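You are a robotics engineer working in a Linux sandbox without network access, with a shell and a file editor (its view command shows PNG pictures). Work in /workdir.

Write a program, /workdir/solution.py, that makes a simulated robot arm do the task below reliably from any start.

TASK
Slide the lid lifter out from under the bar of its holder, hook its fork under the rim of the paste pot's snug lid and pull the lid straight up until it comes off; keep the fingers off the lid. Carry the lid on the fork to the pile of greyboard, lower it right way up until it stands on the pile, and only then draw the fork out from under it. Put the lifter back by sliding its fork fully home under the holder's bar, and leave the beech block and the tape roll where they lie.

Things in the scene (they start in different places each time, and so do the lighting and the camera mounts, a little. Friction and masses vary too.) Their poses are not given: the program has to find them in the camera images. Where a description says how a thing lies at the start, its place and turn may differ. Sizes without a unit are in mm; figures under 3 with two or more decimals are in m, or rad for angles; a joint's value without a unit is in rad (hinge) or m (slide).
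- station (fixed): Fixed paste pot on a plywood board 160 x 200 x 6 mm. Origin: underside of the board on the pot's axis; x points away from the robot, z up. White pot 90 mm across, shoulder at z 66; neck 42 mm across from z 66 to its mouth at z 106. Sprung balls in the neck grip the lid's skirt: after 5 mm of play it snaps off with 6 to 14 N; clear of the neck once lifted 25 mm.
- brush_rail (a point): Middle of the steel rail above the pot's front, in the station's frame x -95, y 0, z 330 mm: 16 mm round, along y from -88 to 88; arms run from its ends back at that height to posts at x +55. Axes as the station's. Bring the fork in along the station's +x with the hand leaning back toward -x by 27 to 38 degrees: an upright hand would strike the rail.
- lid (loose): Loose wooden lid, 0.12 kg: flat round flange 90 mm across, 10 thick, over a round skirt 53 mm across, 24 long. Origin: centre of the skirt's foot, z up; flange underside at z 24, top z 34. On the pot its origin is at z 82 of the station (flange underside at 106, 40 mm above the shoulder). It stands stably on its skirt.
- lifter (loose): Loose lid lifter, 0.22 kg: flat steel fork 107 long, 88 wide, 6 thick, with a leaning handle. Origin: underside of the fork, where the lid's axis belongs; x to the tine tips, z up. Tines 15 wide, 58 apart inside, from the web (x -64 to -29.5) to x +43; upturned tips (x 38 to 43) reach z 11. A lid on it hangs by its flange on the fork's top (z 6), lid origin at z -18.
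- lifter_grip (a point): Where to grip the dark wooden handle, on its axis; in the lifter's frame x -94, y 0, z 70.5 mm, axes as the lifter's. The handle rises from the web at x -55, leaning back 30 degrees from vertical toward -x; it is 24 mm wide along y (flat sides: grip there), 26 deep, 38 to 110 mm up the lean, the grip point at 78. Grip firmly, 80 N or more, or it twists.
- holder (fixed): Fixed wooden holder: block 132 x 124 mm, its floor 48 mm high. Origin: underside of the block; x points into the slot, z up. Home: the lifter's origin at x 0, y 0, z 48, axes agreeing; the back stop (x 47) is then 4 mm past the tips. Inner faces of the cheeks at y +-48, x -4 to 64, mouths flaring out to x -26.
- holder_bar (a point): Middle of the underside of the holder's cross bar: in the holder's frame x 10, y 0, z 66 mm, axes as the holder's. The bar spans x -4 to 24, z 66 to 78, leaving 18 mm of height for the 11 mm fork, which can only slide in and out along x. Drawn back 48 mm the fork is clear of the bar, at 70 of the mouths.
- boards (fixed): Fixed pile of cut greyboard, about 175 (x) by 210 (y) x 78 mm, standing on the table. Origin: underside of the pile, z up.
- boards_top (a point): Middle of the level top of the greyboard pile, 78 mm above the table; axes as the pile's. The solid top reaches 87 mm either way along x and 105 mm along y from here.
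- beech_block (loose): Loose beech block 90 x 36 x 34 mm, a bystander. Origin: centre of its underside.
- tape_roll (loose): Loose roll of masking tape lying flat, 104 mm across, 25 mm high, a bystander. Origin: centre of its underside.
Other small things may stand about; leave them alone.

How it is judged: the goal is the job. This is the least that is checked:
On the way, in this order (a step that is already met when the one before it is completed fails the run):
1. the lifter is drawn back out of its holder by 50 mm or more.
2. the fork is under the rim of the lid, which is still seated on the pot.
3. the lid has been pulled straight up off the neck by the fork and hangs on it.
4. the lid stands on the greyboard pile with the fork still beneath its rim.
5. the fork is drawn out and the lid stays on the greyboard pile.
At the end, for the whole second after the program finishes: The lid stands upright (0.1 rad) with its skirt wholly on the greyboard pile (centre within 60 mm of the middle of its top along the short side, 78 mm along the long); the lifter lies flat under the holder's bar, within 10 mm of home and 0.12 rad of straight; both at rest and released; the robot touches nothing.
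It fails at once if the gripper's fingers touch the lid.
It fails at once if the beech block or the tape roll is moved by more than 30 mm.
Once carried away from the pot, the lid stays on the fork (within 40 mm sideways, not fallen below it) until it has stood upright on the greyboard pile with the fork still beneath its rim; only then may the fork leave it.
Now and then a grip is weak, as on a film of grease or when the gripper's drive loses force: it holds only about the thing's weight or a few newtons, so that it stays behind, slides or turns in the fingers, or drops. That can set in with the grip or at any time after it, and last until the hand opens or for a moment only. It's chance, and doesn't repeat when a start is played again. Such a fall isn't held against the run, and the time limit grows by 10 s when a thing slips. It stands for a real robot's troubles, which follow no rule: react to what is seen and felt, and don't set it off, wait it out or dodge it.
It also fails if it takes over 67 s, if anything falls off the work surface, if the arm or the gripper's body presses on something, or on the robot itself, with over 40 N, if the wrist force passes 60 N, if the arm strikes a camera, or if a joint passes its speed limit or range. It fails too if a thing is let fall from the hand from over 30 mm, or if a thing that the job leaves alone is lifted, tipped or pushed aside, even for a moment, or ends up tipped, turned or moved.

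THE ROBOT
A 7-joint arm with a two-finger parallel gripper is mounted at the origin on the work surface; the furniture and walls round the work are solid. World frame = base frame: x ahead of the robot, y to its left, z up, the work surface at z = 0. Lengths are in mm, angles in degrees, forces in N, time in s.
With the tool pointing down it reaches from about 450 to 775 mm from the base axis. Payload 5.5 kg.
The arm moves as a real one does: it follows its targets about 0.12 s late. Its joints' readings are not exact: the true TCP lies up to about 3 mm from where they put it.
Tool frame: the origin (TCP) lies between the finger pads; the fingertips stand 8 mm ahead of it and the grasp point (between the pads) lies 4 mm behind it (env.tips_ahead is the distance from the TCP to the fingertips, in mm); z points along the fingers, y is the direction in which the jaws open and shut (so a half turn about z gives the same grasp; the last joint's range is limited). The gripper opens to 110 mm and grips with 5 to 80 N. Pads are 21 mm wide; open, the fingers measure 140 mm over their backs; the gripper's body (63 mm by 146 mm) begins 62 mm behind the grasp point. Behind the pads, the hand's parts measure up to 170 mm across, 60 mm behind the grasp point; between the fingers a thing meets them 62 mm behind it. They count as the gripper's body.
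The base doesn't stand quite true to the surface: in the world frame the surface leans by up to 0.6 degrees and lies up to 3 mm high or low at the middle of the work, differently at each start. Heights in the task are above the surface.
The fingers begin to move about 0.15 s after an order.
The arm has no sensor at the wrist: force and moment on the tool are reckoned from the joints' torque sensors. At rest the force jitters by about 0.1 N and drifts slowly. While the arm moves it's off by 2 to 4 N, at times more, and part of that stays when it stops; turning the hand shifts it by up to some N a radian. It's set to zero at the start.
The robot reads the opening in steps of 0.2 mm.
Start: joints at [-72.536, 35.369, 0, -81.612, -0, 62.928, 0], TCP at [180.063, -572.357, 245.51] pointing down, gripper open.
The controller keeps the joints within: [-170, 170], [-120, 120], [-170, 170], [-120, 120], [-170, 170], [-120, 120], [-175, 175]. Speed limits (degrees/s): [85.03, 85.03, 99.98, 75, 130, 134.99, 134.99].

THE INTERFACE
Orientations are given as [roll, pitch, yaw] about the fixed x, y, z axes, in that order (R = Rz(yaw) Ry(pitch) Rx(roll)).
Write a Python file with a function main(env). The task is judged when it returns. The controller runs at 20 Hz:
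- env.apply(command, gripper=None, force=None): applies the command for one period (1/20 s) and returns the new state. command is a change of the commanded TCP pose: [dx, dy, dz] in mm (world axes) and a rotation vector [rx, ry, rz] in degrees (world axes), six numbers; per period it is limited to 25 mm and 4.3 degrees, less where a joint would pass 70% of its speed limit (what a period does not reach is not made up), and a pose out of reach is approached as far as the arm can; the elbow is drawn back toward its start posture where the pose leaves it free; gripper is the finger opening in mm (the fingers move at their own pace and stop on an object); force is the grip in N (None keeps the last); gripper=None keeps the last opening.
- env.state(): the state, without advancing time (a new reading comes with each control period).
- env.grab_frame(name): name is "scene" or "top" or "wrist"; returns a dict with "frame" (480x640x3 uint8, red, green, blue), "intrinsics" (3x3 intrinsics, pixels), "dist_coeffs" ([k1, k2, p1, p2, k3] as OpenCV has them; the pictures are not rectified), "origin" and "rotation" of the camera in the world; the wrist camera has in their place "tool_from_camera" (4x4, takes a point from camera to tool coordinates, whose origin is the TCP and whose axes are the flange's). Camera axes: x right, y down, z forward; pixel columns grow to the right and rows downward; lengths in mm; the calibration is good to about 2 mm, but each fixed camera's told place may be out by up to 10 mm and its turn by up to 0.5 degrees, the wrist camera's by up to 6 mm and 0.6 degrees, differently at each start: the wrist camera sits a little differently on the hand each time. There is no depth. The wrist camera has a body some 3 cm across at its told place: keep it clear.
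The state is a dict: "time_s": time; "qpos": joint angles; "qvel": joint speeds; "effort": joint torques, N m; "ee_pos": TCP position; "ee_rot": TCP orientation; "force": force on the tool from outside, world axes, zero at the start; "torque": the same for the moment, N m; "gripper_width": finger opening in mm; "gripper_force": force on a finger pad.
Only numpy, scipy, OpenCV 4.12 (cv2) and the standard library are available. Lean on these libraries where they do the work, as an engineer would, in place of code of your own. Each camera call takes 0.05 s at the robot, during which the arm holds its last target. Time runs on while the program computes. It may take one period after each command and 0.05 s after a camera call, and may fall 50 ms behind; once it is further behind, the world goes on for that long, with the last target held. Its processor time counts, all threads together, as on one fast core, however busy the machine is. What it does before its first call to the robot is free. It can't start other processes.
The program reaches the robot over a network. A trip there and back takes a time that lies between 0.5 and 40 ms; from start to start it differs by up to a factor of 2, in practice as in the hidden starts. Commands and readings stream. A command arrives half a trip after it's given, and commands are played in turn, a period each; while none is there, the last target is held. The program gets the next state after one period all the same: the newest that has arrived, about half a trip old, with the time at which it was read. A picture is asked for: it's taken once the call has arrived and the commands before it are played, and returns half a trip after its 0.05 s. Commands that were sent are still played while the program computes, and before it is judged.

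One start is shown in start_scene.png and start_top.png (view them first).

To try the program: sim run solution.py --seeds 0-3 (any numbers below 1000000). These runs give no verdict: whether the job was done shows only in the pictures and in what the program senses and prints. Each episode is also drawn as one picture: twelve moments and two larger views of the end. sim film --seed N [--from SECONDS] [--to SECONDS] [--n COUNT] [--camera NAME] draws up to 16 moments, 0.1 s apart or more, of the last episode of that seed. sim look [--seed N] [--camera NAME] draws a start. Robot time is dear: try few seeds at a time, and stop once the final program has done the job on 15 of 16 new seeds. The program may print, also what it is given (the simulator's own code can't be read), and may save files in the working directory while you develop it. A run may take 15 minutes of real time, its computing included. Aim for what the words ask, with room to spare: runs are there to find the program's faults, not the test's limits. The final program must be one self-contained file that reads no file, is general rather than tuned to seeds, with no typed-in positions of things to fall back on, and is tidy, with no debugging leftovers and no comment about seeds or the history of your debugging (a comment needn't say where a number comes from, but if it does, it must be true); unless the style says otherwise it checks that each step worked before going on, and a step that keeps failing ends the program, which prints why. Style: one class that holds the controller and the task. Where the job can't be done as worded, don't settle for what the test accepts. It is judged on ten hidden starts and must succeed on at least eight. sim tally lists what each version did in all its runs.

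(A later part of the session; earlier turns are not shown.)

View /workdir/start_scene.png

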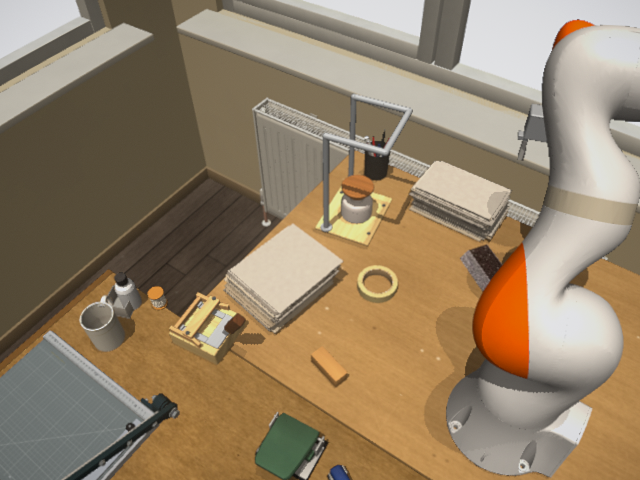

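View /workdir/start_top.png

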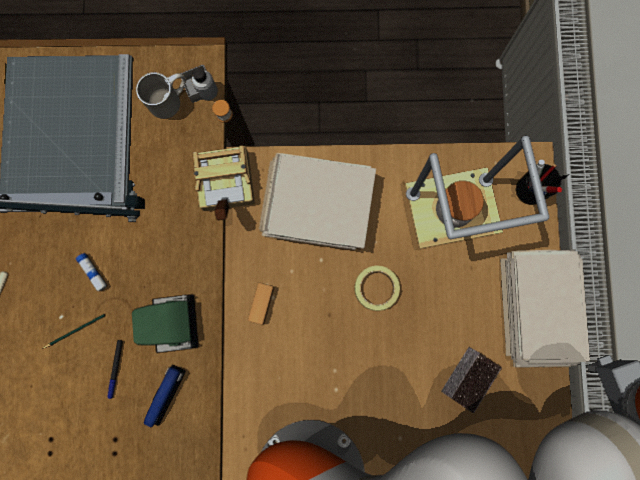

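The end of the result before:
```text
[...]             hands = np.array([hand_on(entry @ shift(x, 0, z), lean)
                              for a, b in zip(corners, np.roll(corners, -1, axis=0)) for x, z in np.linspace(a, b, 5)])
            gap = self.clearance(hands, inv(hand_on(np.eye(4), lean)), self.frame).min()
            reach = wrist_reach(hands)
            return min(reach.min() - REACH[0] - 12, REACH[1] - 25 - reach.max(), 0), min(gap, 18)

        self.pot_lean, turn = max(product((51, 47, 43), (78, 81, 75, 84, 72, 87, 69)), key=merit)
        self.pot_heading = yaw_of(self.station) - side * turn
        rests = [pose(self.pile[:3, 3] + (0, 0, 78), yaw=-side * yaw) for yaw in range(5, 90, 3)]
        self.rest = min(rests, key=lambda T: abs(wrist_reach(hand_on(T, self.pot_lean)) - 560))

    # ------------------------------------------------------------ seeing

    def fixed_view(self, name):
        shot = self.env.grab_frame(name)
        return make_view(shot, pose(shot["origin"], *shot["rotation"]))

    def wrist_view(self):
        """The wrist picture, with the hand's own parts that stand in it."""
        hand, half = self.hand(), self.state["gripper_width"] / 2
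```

View /workdir/pics/film_54_100.png

View /workdir/pics/film_54_101.png

View /workdir/pics/film_54_102.png

View /workdir/pics/film_54_103.png

```bash
cd /workdir && sed -n 520,960p solution.py
```

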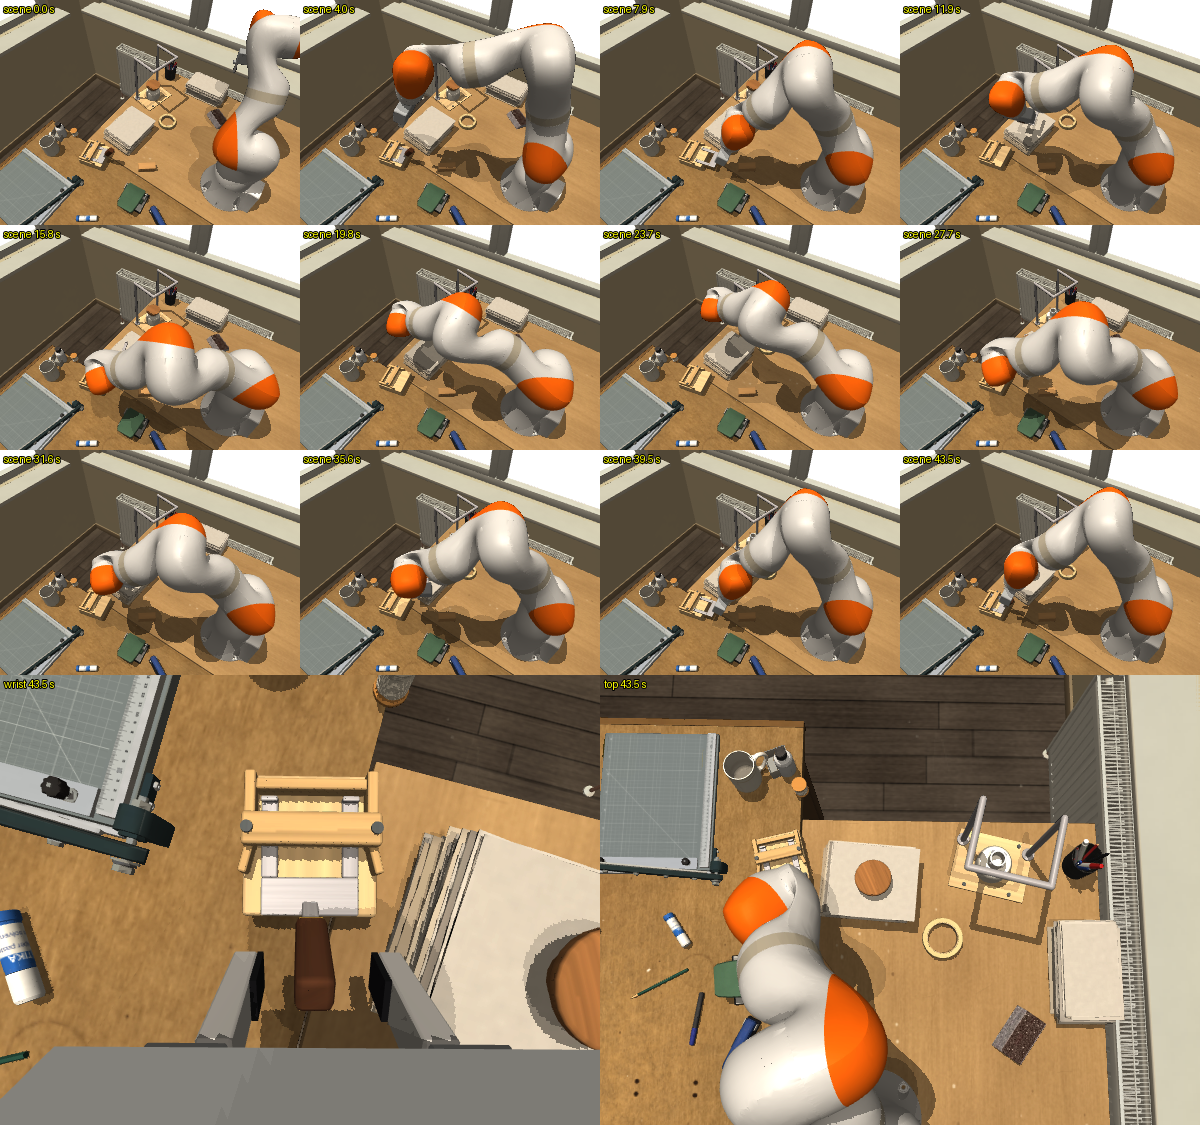

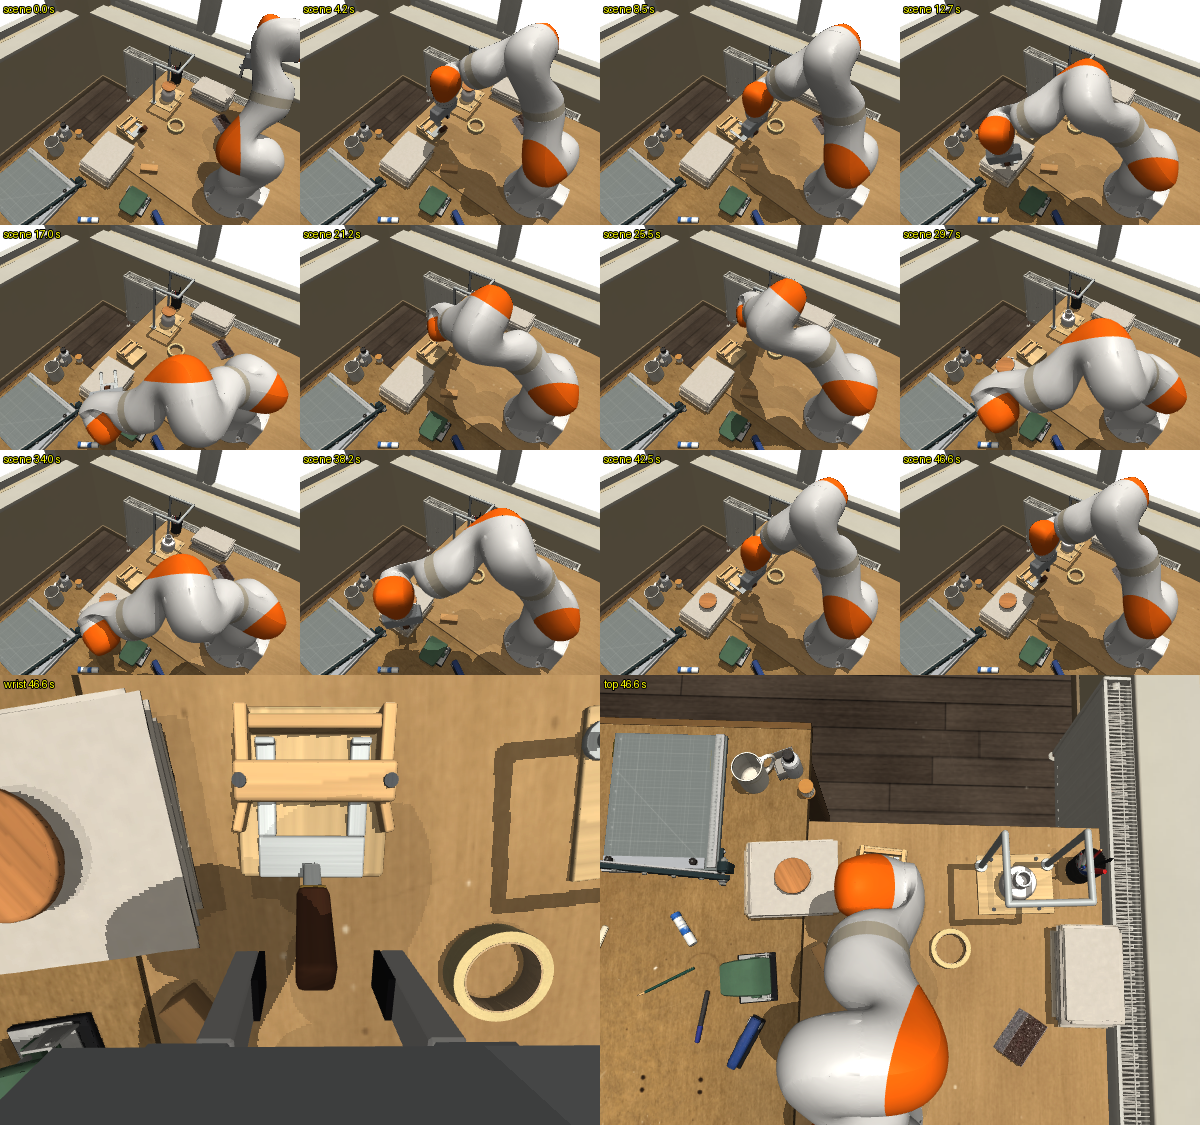

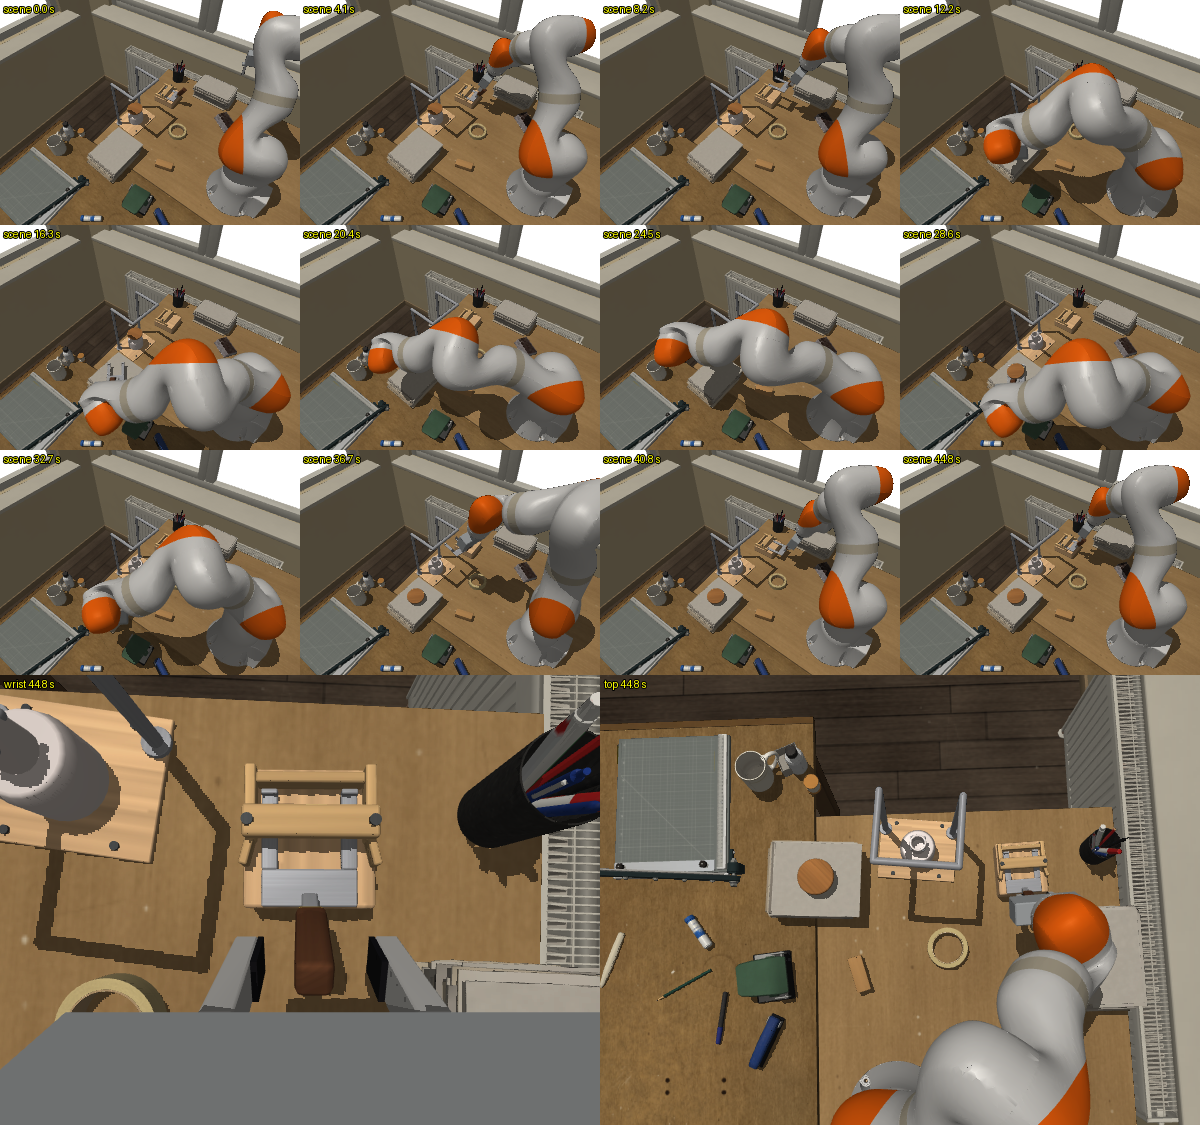

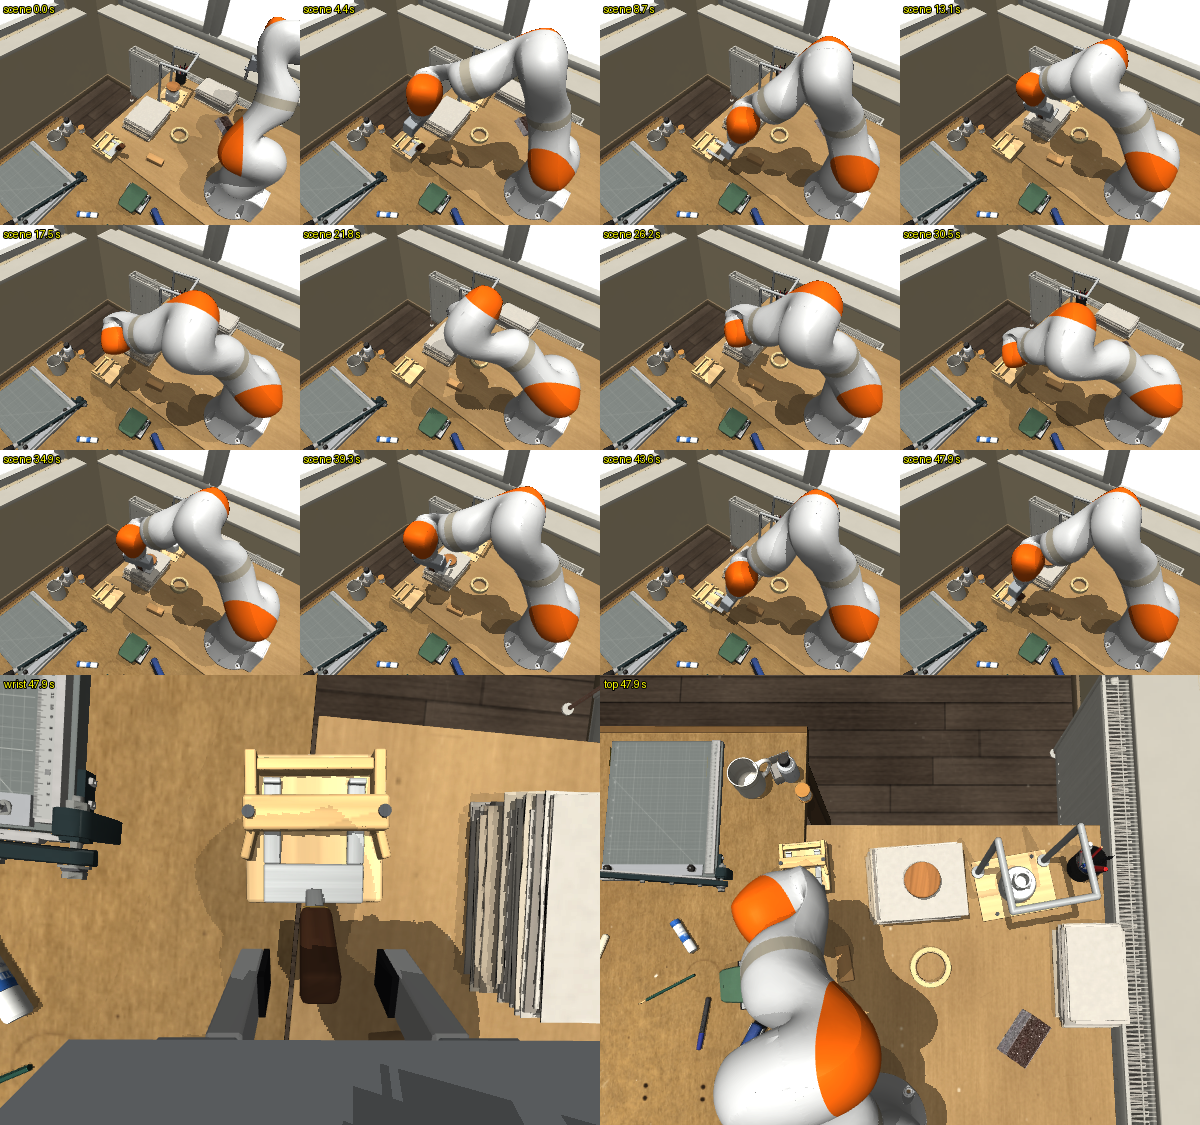

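```text
        hand, half = self.hand(), self.state["gripper_width"] / 2
        view = make_view(self.env.grab_frame("wrist"), hand @ self.camera)
        parts = [*mirrored(box(-11, 11, half, half + 17, -12, 62)), box(-33, 33, -85, 85, 60, 100)]
        view.hand_parts = [move_points(hand, part) for part in parts]
        return view

    def screens(self, view):
        """What may stand between the wrist camera and the lifter."""
        lid = self.lifter() @ ON_FORK if self.lid_on == "fork" and self.held is not None else self.lid
        parts = list(view.hand_parts)
        if not self.fork_above(lid):
            parts.append(move_points(lid, FLANGE[0]))
        if self.depth_in_holder() is not None:
            parts.append(move_points(self.holder, BAR[0]))
        return parts

    def fork_above(self, lid):
        return self.held is not None and self.lid_on != "fork" and self.lifter()[2, 3] > lid[2, 3] + 50

    @staticmethod
    def seen(name, result, least):
        if share_of(result) < least:
            raise RuntimeError(f"the {name} cannot be made out in the picture")
        return result[0]

    def calibrate_wrist_camera(self):
        """Find how the camera sits on the hand from the finger pads in its picture."""
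        shot = self.env.grab_frame("wrist")
        told = np.array(shot["tool_from_camera"])
        result = fit(make_view(shot, told), [(pads(self.state["gripper_width"]), 0)], np.eye(4),
                     (4, 4, 4, 0.3, 0.3, 0.3), 20, pivot=told[:3, 3])
        self.camera = HAND_TO_TOOL @ inv(self.seen("pair of finger pads", result, 0.35)) @ told

    def survey(self):
        """Find the station, the pile and the holder in the top camera's picture."""
        view = self.fixed_view("top")
        yaws, spread = range(-24, 25, 8), (10, 10, 0, 0, 0, 8)
        red = np.float32(view.redness > np.percentile(view.redness[::4, ::4], 80) + 0.05)
        lids = find_flat(view, red, 116, [(disc(55, 0, 0), 0), (FLANGE[0], 1)], count=3)
        stations = [turned_to_rail(view, T) for T in lids]
        self.station = self.seen("station", best_fit(view, STATION, stations, spread, 6), 0.5)
        piles = find_flat(view, view.warmth, 78, [(box(-112, 112, -128, 128, 0, 0), 0.25), (PILE_TOP, 0.04)], yaws, 2)
        self.pile = self.seen("pile", best_fit(view, PILE, piles, spread, 6), 0.4)
        pattern = [(box(-64, 64, -62, 62, 0, 0), 0.24), *((part, 0) for part in FORK), (BAR[0], 0.28)]
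        holders = find_flat(view, view.warmth, 54, pattern, yaws, 3, cell=3.0)
        self.holder = self.seen("holder", best_fit(view, LOADED_HOLDER, holders, spread, 6), 0.45)
        self.lid = self.station @ SEATED
        self.map_obstacles()

    def look_for_lid(self, view, guesses, search):
        fork = [move_points(self.lifter(), part) for part in FORK] if self.fork_above(guesses[0]) else []
        lid, share = best_fit(view, LID, guesses, (4, 4, 2, 0, 0, 0), search, view.hand_parts + fork)
        if share > 0.6:
            self.lid = lid
        return share > 0.6

    def look_at_loose_lifter(self, view, spread):
        self.lost = True
        result = fit(view, LIFTER, self.loose, spread, 10, self.screens(view))
        if share_of(result) < 0.65:
            guesses = [self.loose @ shift(x) for x in (-12, 12, 24, 36)]
            result = max(result, best_fit(view, LIFTER, guesses, spread, 14, self.screens(view)), key=share_of)
        self.loose = self.seen("lifter", result, 0.5)
        self.lost = False

    def search_for_lifter(self):
        """Try upright poses of the lifter, with the lid if it had it, wherever a handle is seen."""
        view, grip = self.wrist_view(), GRIP_POINT[:3, 3]
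        guesses = [pose(spot, yaw=yaw_of(self.loose) + turn) @ inv(GRIP_POINT)
                   for surface in (0, 48, 66, 78) for spot in handle_spots(view, surface + grip[2])
                   for turn in range(-48, 49, 12)]
        model, screens = (LIFTER + LID, view.hand_parts) if self.lid_on == "fork" else (LIFTER, self.screens(view))
        result = best_fit(view, model, guesses, (10, 10, 2, 1, 1, 8), 20, screens, grip)
        if self.lid_on == "fork" and not self.look_for_lid(view, [result[0]], 10):
            raise RuntimeError("the lid has fallen off the fork")
        for _ in range(3):
            result = fit(view, LIFTER, result[0], (10, 10, 10, 6, 6, 8), 0, self.screens(view), grip)
        self.loose = self.seen("dropped lifter", result, 0.6)

    def track_lifter(self, view):
        """Measure how the lifter sits in the fingers, where it can turn about the grip and slide."""
        hand, screens = self.hand(), self.screens(view)
        grasp = inv(self.held)[:3, 3]

        def slips(angles, slides, search):
            guesses = [shift(z=-slide) @ hand @ pose(pitch=angle) @ self.held for angle in angles for slide in slides]
            return best_fit(view, LIFTER, guesses, (3, 1, 3, 0.4, 3, 0.5), search, screens, grasp)

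        steady = fit(view, LIFTER, hand @ self.held, (0.4, 0.7, 0.3, 0.3, 0.15, 0.4), 0, screens, grasp)
        moved = slips((0, 3.5, 7), (0,), 0)
        if max(share_of(steady), share_of(moved)) < 0.62:
            moved = max(moved, slips(np.arange(-10, 66, 5) - self.droop(), (0, 12, 24), 10), key=share_of)
        lifter, share = moved if share_of(moved) > share_of(steady) + 0.1 else steady
        if share > 0.4:
            self.held = inv(hand) @ lifter
        else:  # Still between the fingers but out of sight: it hangs behind them.
            self.held = pose(pitch=HANGING - self.droop()) @ self.held

    def check_holding(self):
        """Stop if the fingers are empty, or if they lose force and no lid is on its way to the pile."""
        if self.held is None:
            return
        if self.state["gripper_width"] < 15:
            self.loose, self.held, self.lost = self.lifter(), None, True
            self.settle()
            raise RuntimeError("the lifter has left the fingers")
        was_weak, self.weak = self.weak, self.state["gripper_force"] < 0.7 * self.FIRM_GRIP
        if self.weak and not was_weak and self.grip_force == self.FIRM_GRIP and self.lid_on != "fork":
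            self.settle()
            raise RuntimeError("the grip has lost force")

    def check(self, lid_too=False):
        """Look at the lifter in the hand, and at the lid if asked; returns the picture."""
        self.check_holding()
        view = self.wrist_view()
        found = not lid_too or self.look_for_lid(view, [self.lid], 8)
        self.track_lifter(view)
        if self.slipped():
            raise RuntimeError("the lifter has slipped in the fingers")
        if not found:
            raise RuntimeError("the lid is not where it should be")
        return view

    # ------------------------------------------------------------ what is known of the lifter

    def lifter(self):
        return self.loose if self.held is None else self.hand() @ self.held

    def droop(self):
        return pitch_of(self.held) - self.lean

    def slipped(self):
        """Whether the grip is weak, or the lifter has moved more in it than the hand can make up for."""
        return self.weak or not -4 < self.droop() < 8 or distance(self.held @ GRIP_POINT, np.eye(4)) > 9

    def depth_at(self, place, length, height=20):
        """How far the fork's tips are drawn back from a place, or None if not in line with it and near."""
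        x, y, z = move_points(inv(place) @ self.lifter(), (43, 0, 0))
        return 43 - x if -20 < 43 - x < length and abs(y) < 15 and z < height else None

    def depth_in_holder(self):
        return self.depth_at(self.holder @ HOME, self.DRAW_BACK + 25)

    def depth_at_lid(self):
        """The same at a standing lid, as long as the tips are over the pot or the pile."""
        if self.lid_on == "fork":
            return None
        return self.depth_at(self.under_lid(0), 70 if self.lid_on == "pot" else 125)

    def under_lid(self, height):
        """Pose of a level fork centred on the lid, height above the lid's foot."""
        heading = self.pot_heading if self.lid_on == "pot" else yaw_of(self.rest)
        return pose(self.lid[:3, 3] + (0, 0, height), yaw=heading)

    def resting_place(self):
        """The holder's floor or the pile's top if the fork is flat on it and would stay there, else None."""
        if self.lid_on != "fork" and abs(pitch_of(self.lifter())) < 3:
            for place in (self.holder @ HOME, self.rest):
                if self.depth_at(place, 20, 6) is not None:
                    return place
        return None

    def is_home(self):
        error = inv(self.holder @ HOME) @ self.loose
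        return self.held is None and not self.lost and distance(error, np.eye(4)) < 6 and abs(yaw_of(error)) < 4

    # ------------------------------------------------------------ taking and leaving the lifter

    def locate_lifter(self):
        """Look at the holder from above the rail's height, then from close by."""
        self.travel(shift(z=265) @ hand_on(self.holder @ HOME, 15), gripper=self.OPEN)
        view = self.wrist_view()
        result = fit(view, LOADED_HOLDER, self.holder, (10, 10, 3, 0, 0, 2), 24, view.hand_parts)
        holder = self.seen("holder", result, 0.35)
        # The top camera's error is much the same for all three things.
        correction = shift(*(holder - self.holder)[:3, 3])
        self.station, self.pile, self.lid = correction @ self.station, correction @ self.pile, correction @ self.lid
        self.holder, self.loose = holder, holder @ HOME
        self.map_obstacles()
        self.choose_holder_lean()
        self.choose_approach()
        self.travel(shift(z=55) @ hand_on(self.loose, self.holder_lean))
        view = self.wrist_view()
        self.look_at_loose_lifter(view, (4, 4, 2, 0.3, 0.3, 2))
        self.holder = fit(view, HOLDER, self.loose @ inv(HOME), (2, 2, 0, 0, 0, 1), 0, view.hand_parts)[0]

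    def wanted_lean(self):
        at_holder = self.lid_on == "pile" or self.depth_in_holder() is not None
        return self.holder_lean if at_holder else self.pot_lean

    def approach_lost_lifter(self):
        """Find the lifter where it fell, and bring the open hand over its handle."""
        self.fingers(100)
        self.move(self.target @ shift(z=25), speed=150)
        above = pose((*self.loose[:2, 3], 170), yaw=yaw_of(self.loose))
        lookouts = [hand_on(above @ shift(x, 0, z), lean)
                    for x, z in ((-30, 0), (-90, 0), (-30, 90), (-30, 200)) for lean in (15, 0, 30, 45)]
        self.travel(*(hand for hand in lookouts if self.has_room(hand, 15)))
        self.search_for_lifter()
        wanted = self.wanted_lean()
        leans = [lean for lean in sorted([wanted, *range(-15, 56, 5)], key=lambda lean: abs(lean - wanted))
                 if all(self.has_room(hand_on(self.loose, lean) @ shift(z=z), 5) for z in (0, 25, 50))]
        index = self.travel(*(hand_on(self.loose, lean) @ shift(z=50) for lean in leans), gripper=self.OPEN)
        self.lean = leans[index]
        self.look_at_loose_lifter(self.wrist_view(), (4, 4, 4, 2, 2, 3))

    def grip(self):
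        if self.lost:
            self.approach_lost_lifter()
        else:
            self.lean = self.wanted_lean()
        self.move(hand_on(self.loose, self.lean), speed=90)
        self.grip_force = self.FIRM_GRIP
        self.fingers(0)
        if not 20 < self.state["gripper_width"] < 28:
            self.lost = True
            raise RuntimeError("the fingers did not close on the handle")
        view = self.wrist_view()
        lifter, _ = fit(view, LIFTER, self.loose, (1.5, 2, 0.5, 0.3, 0.2, 1), 0, self.screens(view))
        self.held, self.weak = inv(self.hand()) @ lifter, False

    def take_lifter(self):
        """Grip the lifter, slide it out from under the bar or the set-down lid, and raise it to try the grip."""
        self.grip()
        in_holder, at_lid = self.depth_in_holder(), self.depth_at_lid()
        if (in_holder is not None and self.lid_on == "pile") or (at_lid is not None and self.lid_on == "pot"):
            return
        if in_holder is not None:
            self.draw_back(self.DRAW_BACK - in_holder, 3)
        elif at_lid is not None:
            self.draw_back(self.STAND_OFF - at_lid, 5)
        rise = 28 if in_holder is not None else max(28, 106 - self.lifter()[2, 3])
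        self.move_lifter(shift(z=rise) @ self.lifter(), speed=150)
        view = self.check()
        if self.lid_on == "pile" and self.look_for_lid(view, [self.lifter() @ ON_FORK], 0):
            self.lid_on = "fork"
            raise RuntimeError("the lid has come away with the fork")

    def draw_back(self, length, lift):
        start = shift(z=lift) @ self.lifter()
        self.move_lifter(start, start @ shift(-length), speed=80, max_force=15)

    def level_on(self, place):
        """Stand the tips of a drooping fork on a place and, gripping lightly, swing it flat again."""
        grasp, hands = inv(self.held)[:3, 3], []
        for angle in np.linspace(self.droop(), 0, 6):
            hand = place @ pose(pitch=-self.lean)
            hand[:3, 3] = move_points(place @ shift(43) @ pose(pitch=angle) @ shift(-43), grasp)
            hands.append(hand)
        if distance(hands[0], self.target) > 60:
            self.travel(shift(z=25) @ hands[0])
        self.move(shift(z=3) @ hands[0], speed=120)
        self.grip_force = self.LIGHT_GRIP
        try:
            self.move(*hands, speed=95, max_force=30)
        finally:
            self.grip_force = self.FIRM_GRIP
        self.held = inv(self.hand()) @ place

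    def touch_down(self, depth):
        """Lower the fork, by depth at most, until a surface is felt under it; returns the fork's height."""
        if self.follow(path_through([self.target, shift(z=-depth) @ self.target], 10), 5):
            raise RuntimeError("the fork does not meet the surface")
        return self.lifter()[2, 3]

    def release(self, place):
        self.loose = pose((*self.lifter()[:2, 3], place[2, 3]), yaw=yaw_of(self.lifter()))
        self.held = None
        self.fingers(self.OPEN)

    def carry_to(self, place):
        """Carry a fork that is about level to a pose, and see how it sits in the fingers by then."""
        if self.droop() < 8:
            self.travel(place @ inv(self.held))
            self.track_lifter(self.wrist_view())

    def slide_to(self, place, back):
        """Set the fork on a surface, back from a place, slide it there just clear of the surface and let go."""
        start, doubt = place @ shift(-back), 1.5
        if distance(start, self.lifter()) > 60:
            self.carry_to(shift(z=50) @ start)
        if self.droop() < -2.5:
            # Pushed nose up: lifted level, it either stays so or sinks onto its tips.
            self.move_lifter(shift(z=6) @ start, speed=95)
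            self.track_lifter(self.wrist_view())
            self.lean = min(self.lean, pitch_of(self.held))
        if self.droop() > 2.5 or self.slipped():
            self.level_on(start)
        else:
            self.move_lifter(shift(z=5) @ start, speed=120)
            place, doubt = shift(z=self.touch_down(11) - place[2, 3] + 0.5) @ place, 0.3
        self.move_lifter(place @ shift(-back, 0, 2.5), place @ shift(z=2.5), place, speed=70, max_force=16)
        self.release(place)
        self.look_at_loose_lifter(self.wrist_view(), (3, 3, doubt, 0.2, 0.2, 2))

    def put_home(self):
        mouth, back = self.DRAW_BACK - 8, self.depth_in_holder()
        self.slide_to(self.holder @ HOME, mouth if back is None else min(back, mouth))
        if not self.is_home():
            raise RuntimeError("the lifter is not fully home")

    def set_on_pile(self):
        """Lay the lifter on the middle of the pile; a lid on the fork comes to stand there first."""
        carrying = self.lid_on == "fork"
        if distance(self.rest, self.lifter()) > 60:
            self.carry_to(shift(z=self.CARRY_HEIGHT - 78) @ self.rest)
        if self.slipped():
            self.level_on(shift(z=3) @ self.rest)
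            doubt = 1.5
        else:
            if carrying:
                self.move_lifter(shift(z=26) @ self.rest, speed=150)
            self.move_lifter(shift(z=8) @ self.rest, speed=35 if carrying else 150)
            self.rest[2, 3] = self.touch_down(19)
            doubt = 0.3
        self.release(self.rest)
        view = self.wrist_view()
        if carrying:
            if self.look_for_lid(view, [self.rest @ shift(x) for x in (0, 20, 40)], 16):
                self.lid_on = "pile"
            else:
                print("The lid has not arrived on the pile; going back to the pot for it.")
                self.lid_on, self.lid = "pot", self.station @ SEATED
            self.map_obstacles()
        self.look_at_loose_lifter(view, (3, 3, doubt, 0.2, 0.2, 2))

    # ------------------------------------------------------------ the lid

    def hook_lid(self):
        """Slide the fork under the rim, steering by the wrist camera."""
        def fork(back=0.0, up=0.0):
            return self.under_lid(self.ENTRY + up) @ shift(-back)

        if self.depth_at_lid() is None:
            self.travel(fork(self.STAND_OFF, self.CARRY_HEIGHT - self.lid[2, 3] - self.ENTRY) @ inv(self.held))
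            view = self.check()
            # A lid that has dropped back from the fork may sit higher on the neck.
            if not (self.look_for_lid(view, [self.lid], 20)
                    or self.look_for_lid(view, [shift(z=z) @ self.lid for z in (12, 24)], 20)):
                raise RuntimeError("the lid is not on the pot")
            self.move_lifter(fork(self.STAND_OFF), fork(62), speed=95, max_force=12)
        for _ in range(5):
            self.check(lid_too=True)
            x, y, z = (inv(fork()) @ self.lifter())[:3, 3]
            if abs(x) < 2 and abs(y) < 1.5 and abs(z) < 5 and abs(pitch_of(self.lifter())) < 2:
                return
            self.move_lifter(fork(max(-x, 0), z), fork(max(-x, 0)), fork(), speed=55, max_force=12)
        raise RuntimeError("the fork does not centre under the lid")

    def pull_lid(self):
        """Pull straight up; however that ends, see whether the lid is on the fork or still on the pot."""
        seated = self.lid
        try:
            self.move_lifter(shift(z=self.PULL) @ self.lifter(), speed=30, max_force=30)
        finally:
            if self.held is not None:
                view = self.wrist_view()
                self.look_for_lid(view, [self.lifter() @ ON_FORK, seated], 8)
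                self.track_lifter(view)
                self.look_for_lid(view, [self.lifter() @ ON_FORK, self.lid], 8)
            if self.lid[2, 3] > seated[2, 3] + 15:
                self.lid_on = "fork"
            else:
                self.lid = seated
        if self.lid_on == "pot":
            raise RuntimeError("the lid has not come off")

    def leave_station(self):
        """Back out from under the rail's frame the way the fork came in, rising if it has the lid."""
        entry = pose(self.station[:3, 3], yaw=self.pot_heading)
        back = self.depth_at(entry, self.STAND_OFF - 10, 250)
        if back is None:
            return
        start = self.target
        if self.lid_on == "pot" and self.depth_at_lid() is not None:
            start = shift(z=self.under_lid(self.ENTRY)[2, 3] + GRIP_POINT[2, 3] - start[2, 3]) @ start
        out = entry @ shift(back - self.STAND_OFF) @ inv(entry) @ start
        if self.lid_on == "fork":
            start = shift(z=max(SEATED[2, 3] + self.ENTRY + self.PULL - self.lifter()[2, 3], 0)) @ start
            out[2, 3] = max(self.CARRY_HEIGHT + GRIP_POINT[2, 3], start[2, 3])
        self.move(start, out, speed=150)

    def confirm_lid_on_pile(self):
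        for name in ("top", "scene"):
            lid, share = fit(self.fixed_view(name), LID, self.lid, (10, 10, 0, 0, 0, 0), 14)
            if share > 0.5 and distance(lid, self.rest) < 55:
                return
        raise RuntimeError("the lifter is home, but the fixed cameras do not show the lid on the pile")

    # ------------------------------------------------------------ the task

    def advance(self):
        """Do the next thing that the state of the lifter and the lid calls for."""
        if self.held is None:
            self.take_lifter()
        elif self.slipped() and self.resting_place() is not None:
            self.release(self.resting_place())
            self.look_at_loose_lifter(self.wrist_view(), (3, 3, 1.5, 0.2, 0.2, 2))
        elif self.slipped() and self.depth_in_holder() is not None:
            self.put_home()
        elif self.slipped() and self.lid_on == "pile" and self.depth_at_lid() is not None:
            self.slide_to(self.under_lid(0), self.depth_at_lid())
        elif self.lid_on == "pile":
            self.put_home()
        elif self.lid_on == "pot" and self.lean == self.pot_lean and not self.slipped():
            self.hook_lid()
            self.pull_lid()
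        else:
            self.leave_station()
            self.set_on_pile()

    def run(self):
        self.calibrate_wrist_camera()
        self.survey()
        self.locate_lifter()
        failures = 0
        while not (self.lid_on == "pile" and self.is_home()):
            try:
                self.advance()
            except RuntimeError as trouble:
                failures += 1
                if failures > self.MAX_FAILURES:
                    raise
                print(f"{self.state['time_s']:.1f} s: {trouble}")
                if self.held is not None:
                    self.track_lifter(self.wrist_view())
        self.move(shift(z=55) @ self.target, speed=150)
        self.confirm_lid_on_pile()


def main(env):
    try:
        LidJob(env).run()
        print("Done: the lid stands on the pile and the lifter is home.")
    except RuntimeError as trouble:
        print(f"Stopped: {trouble}.")
```

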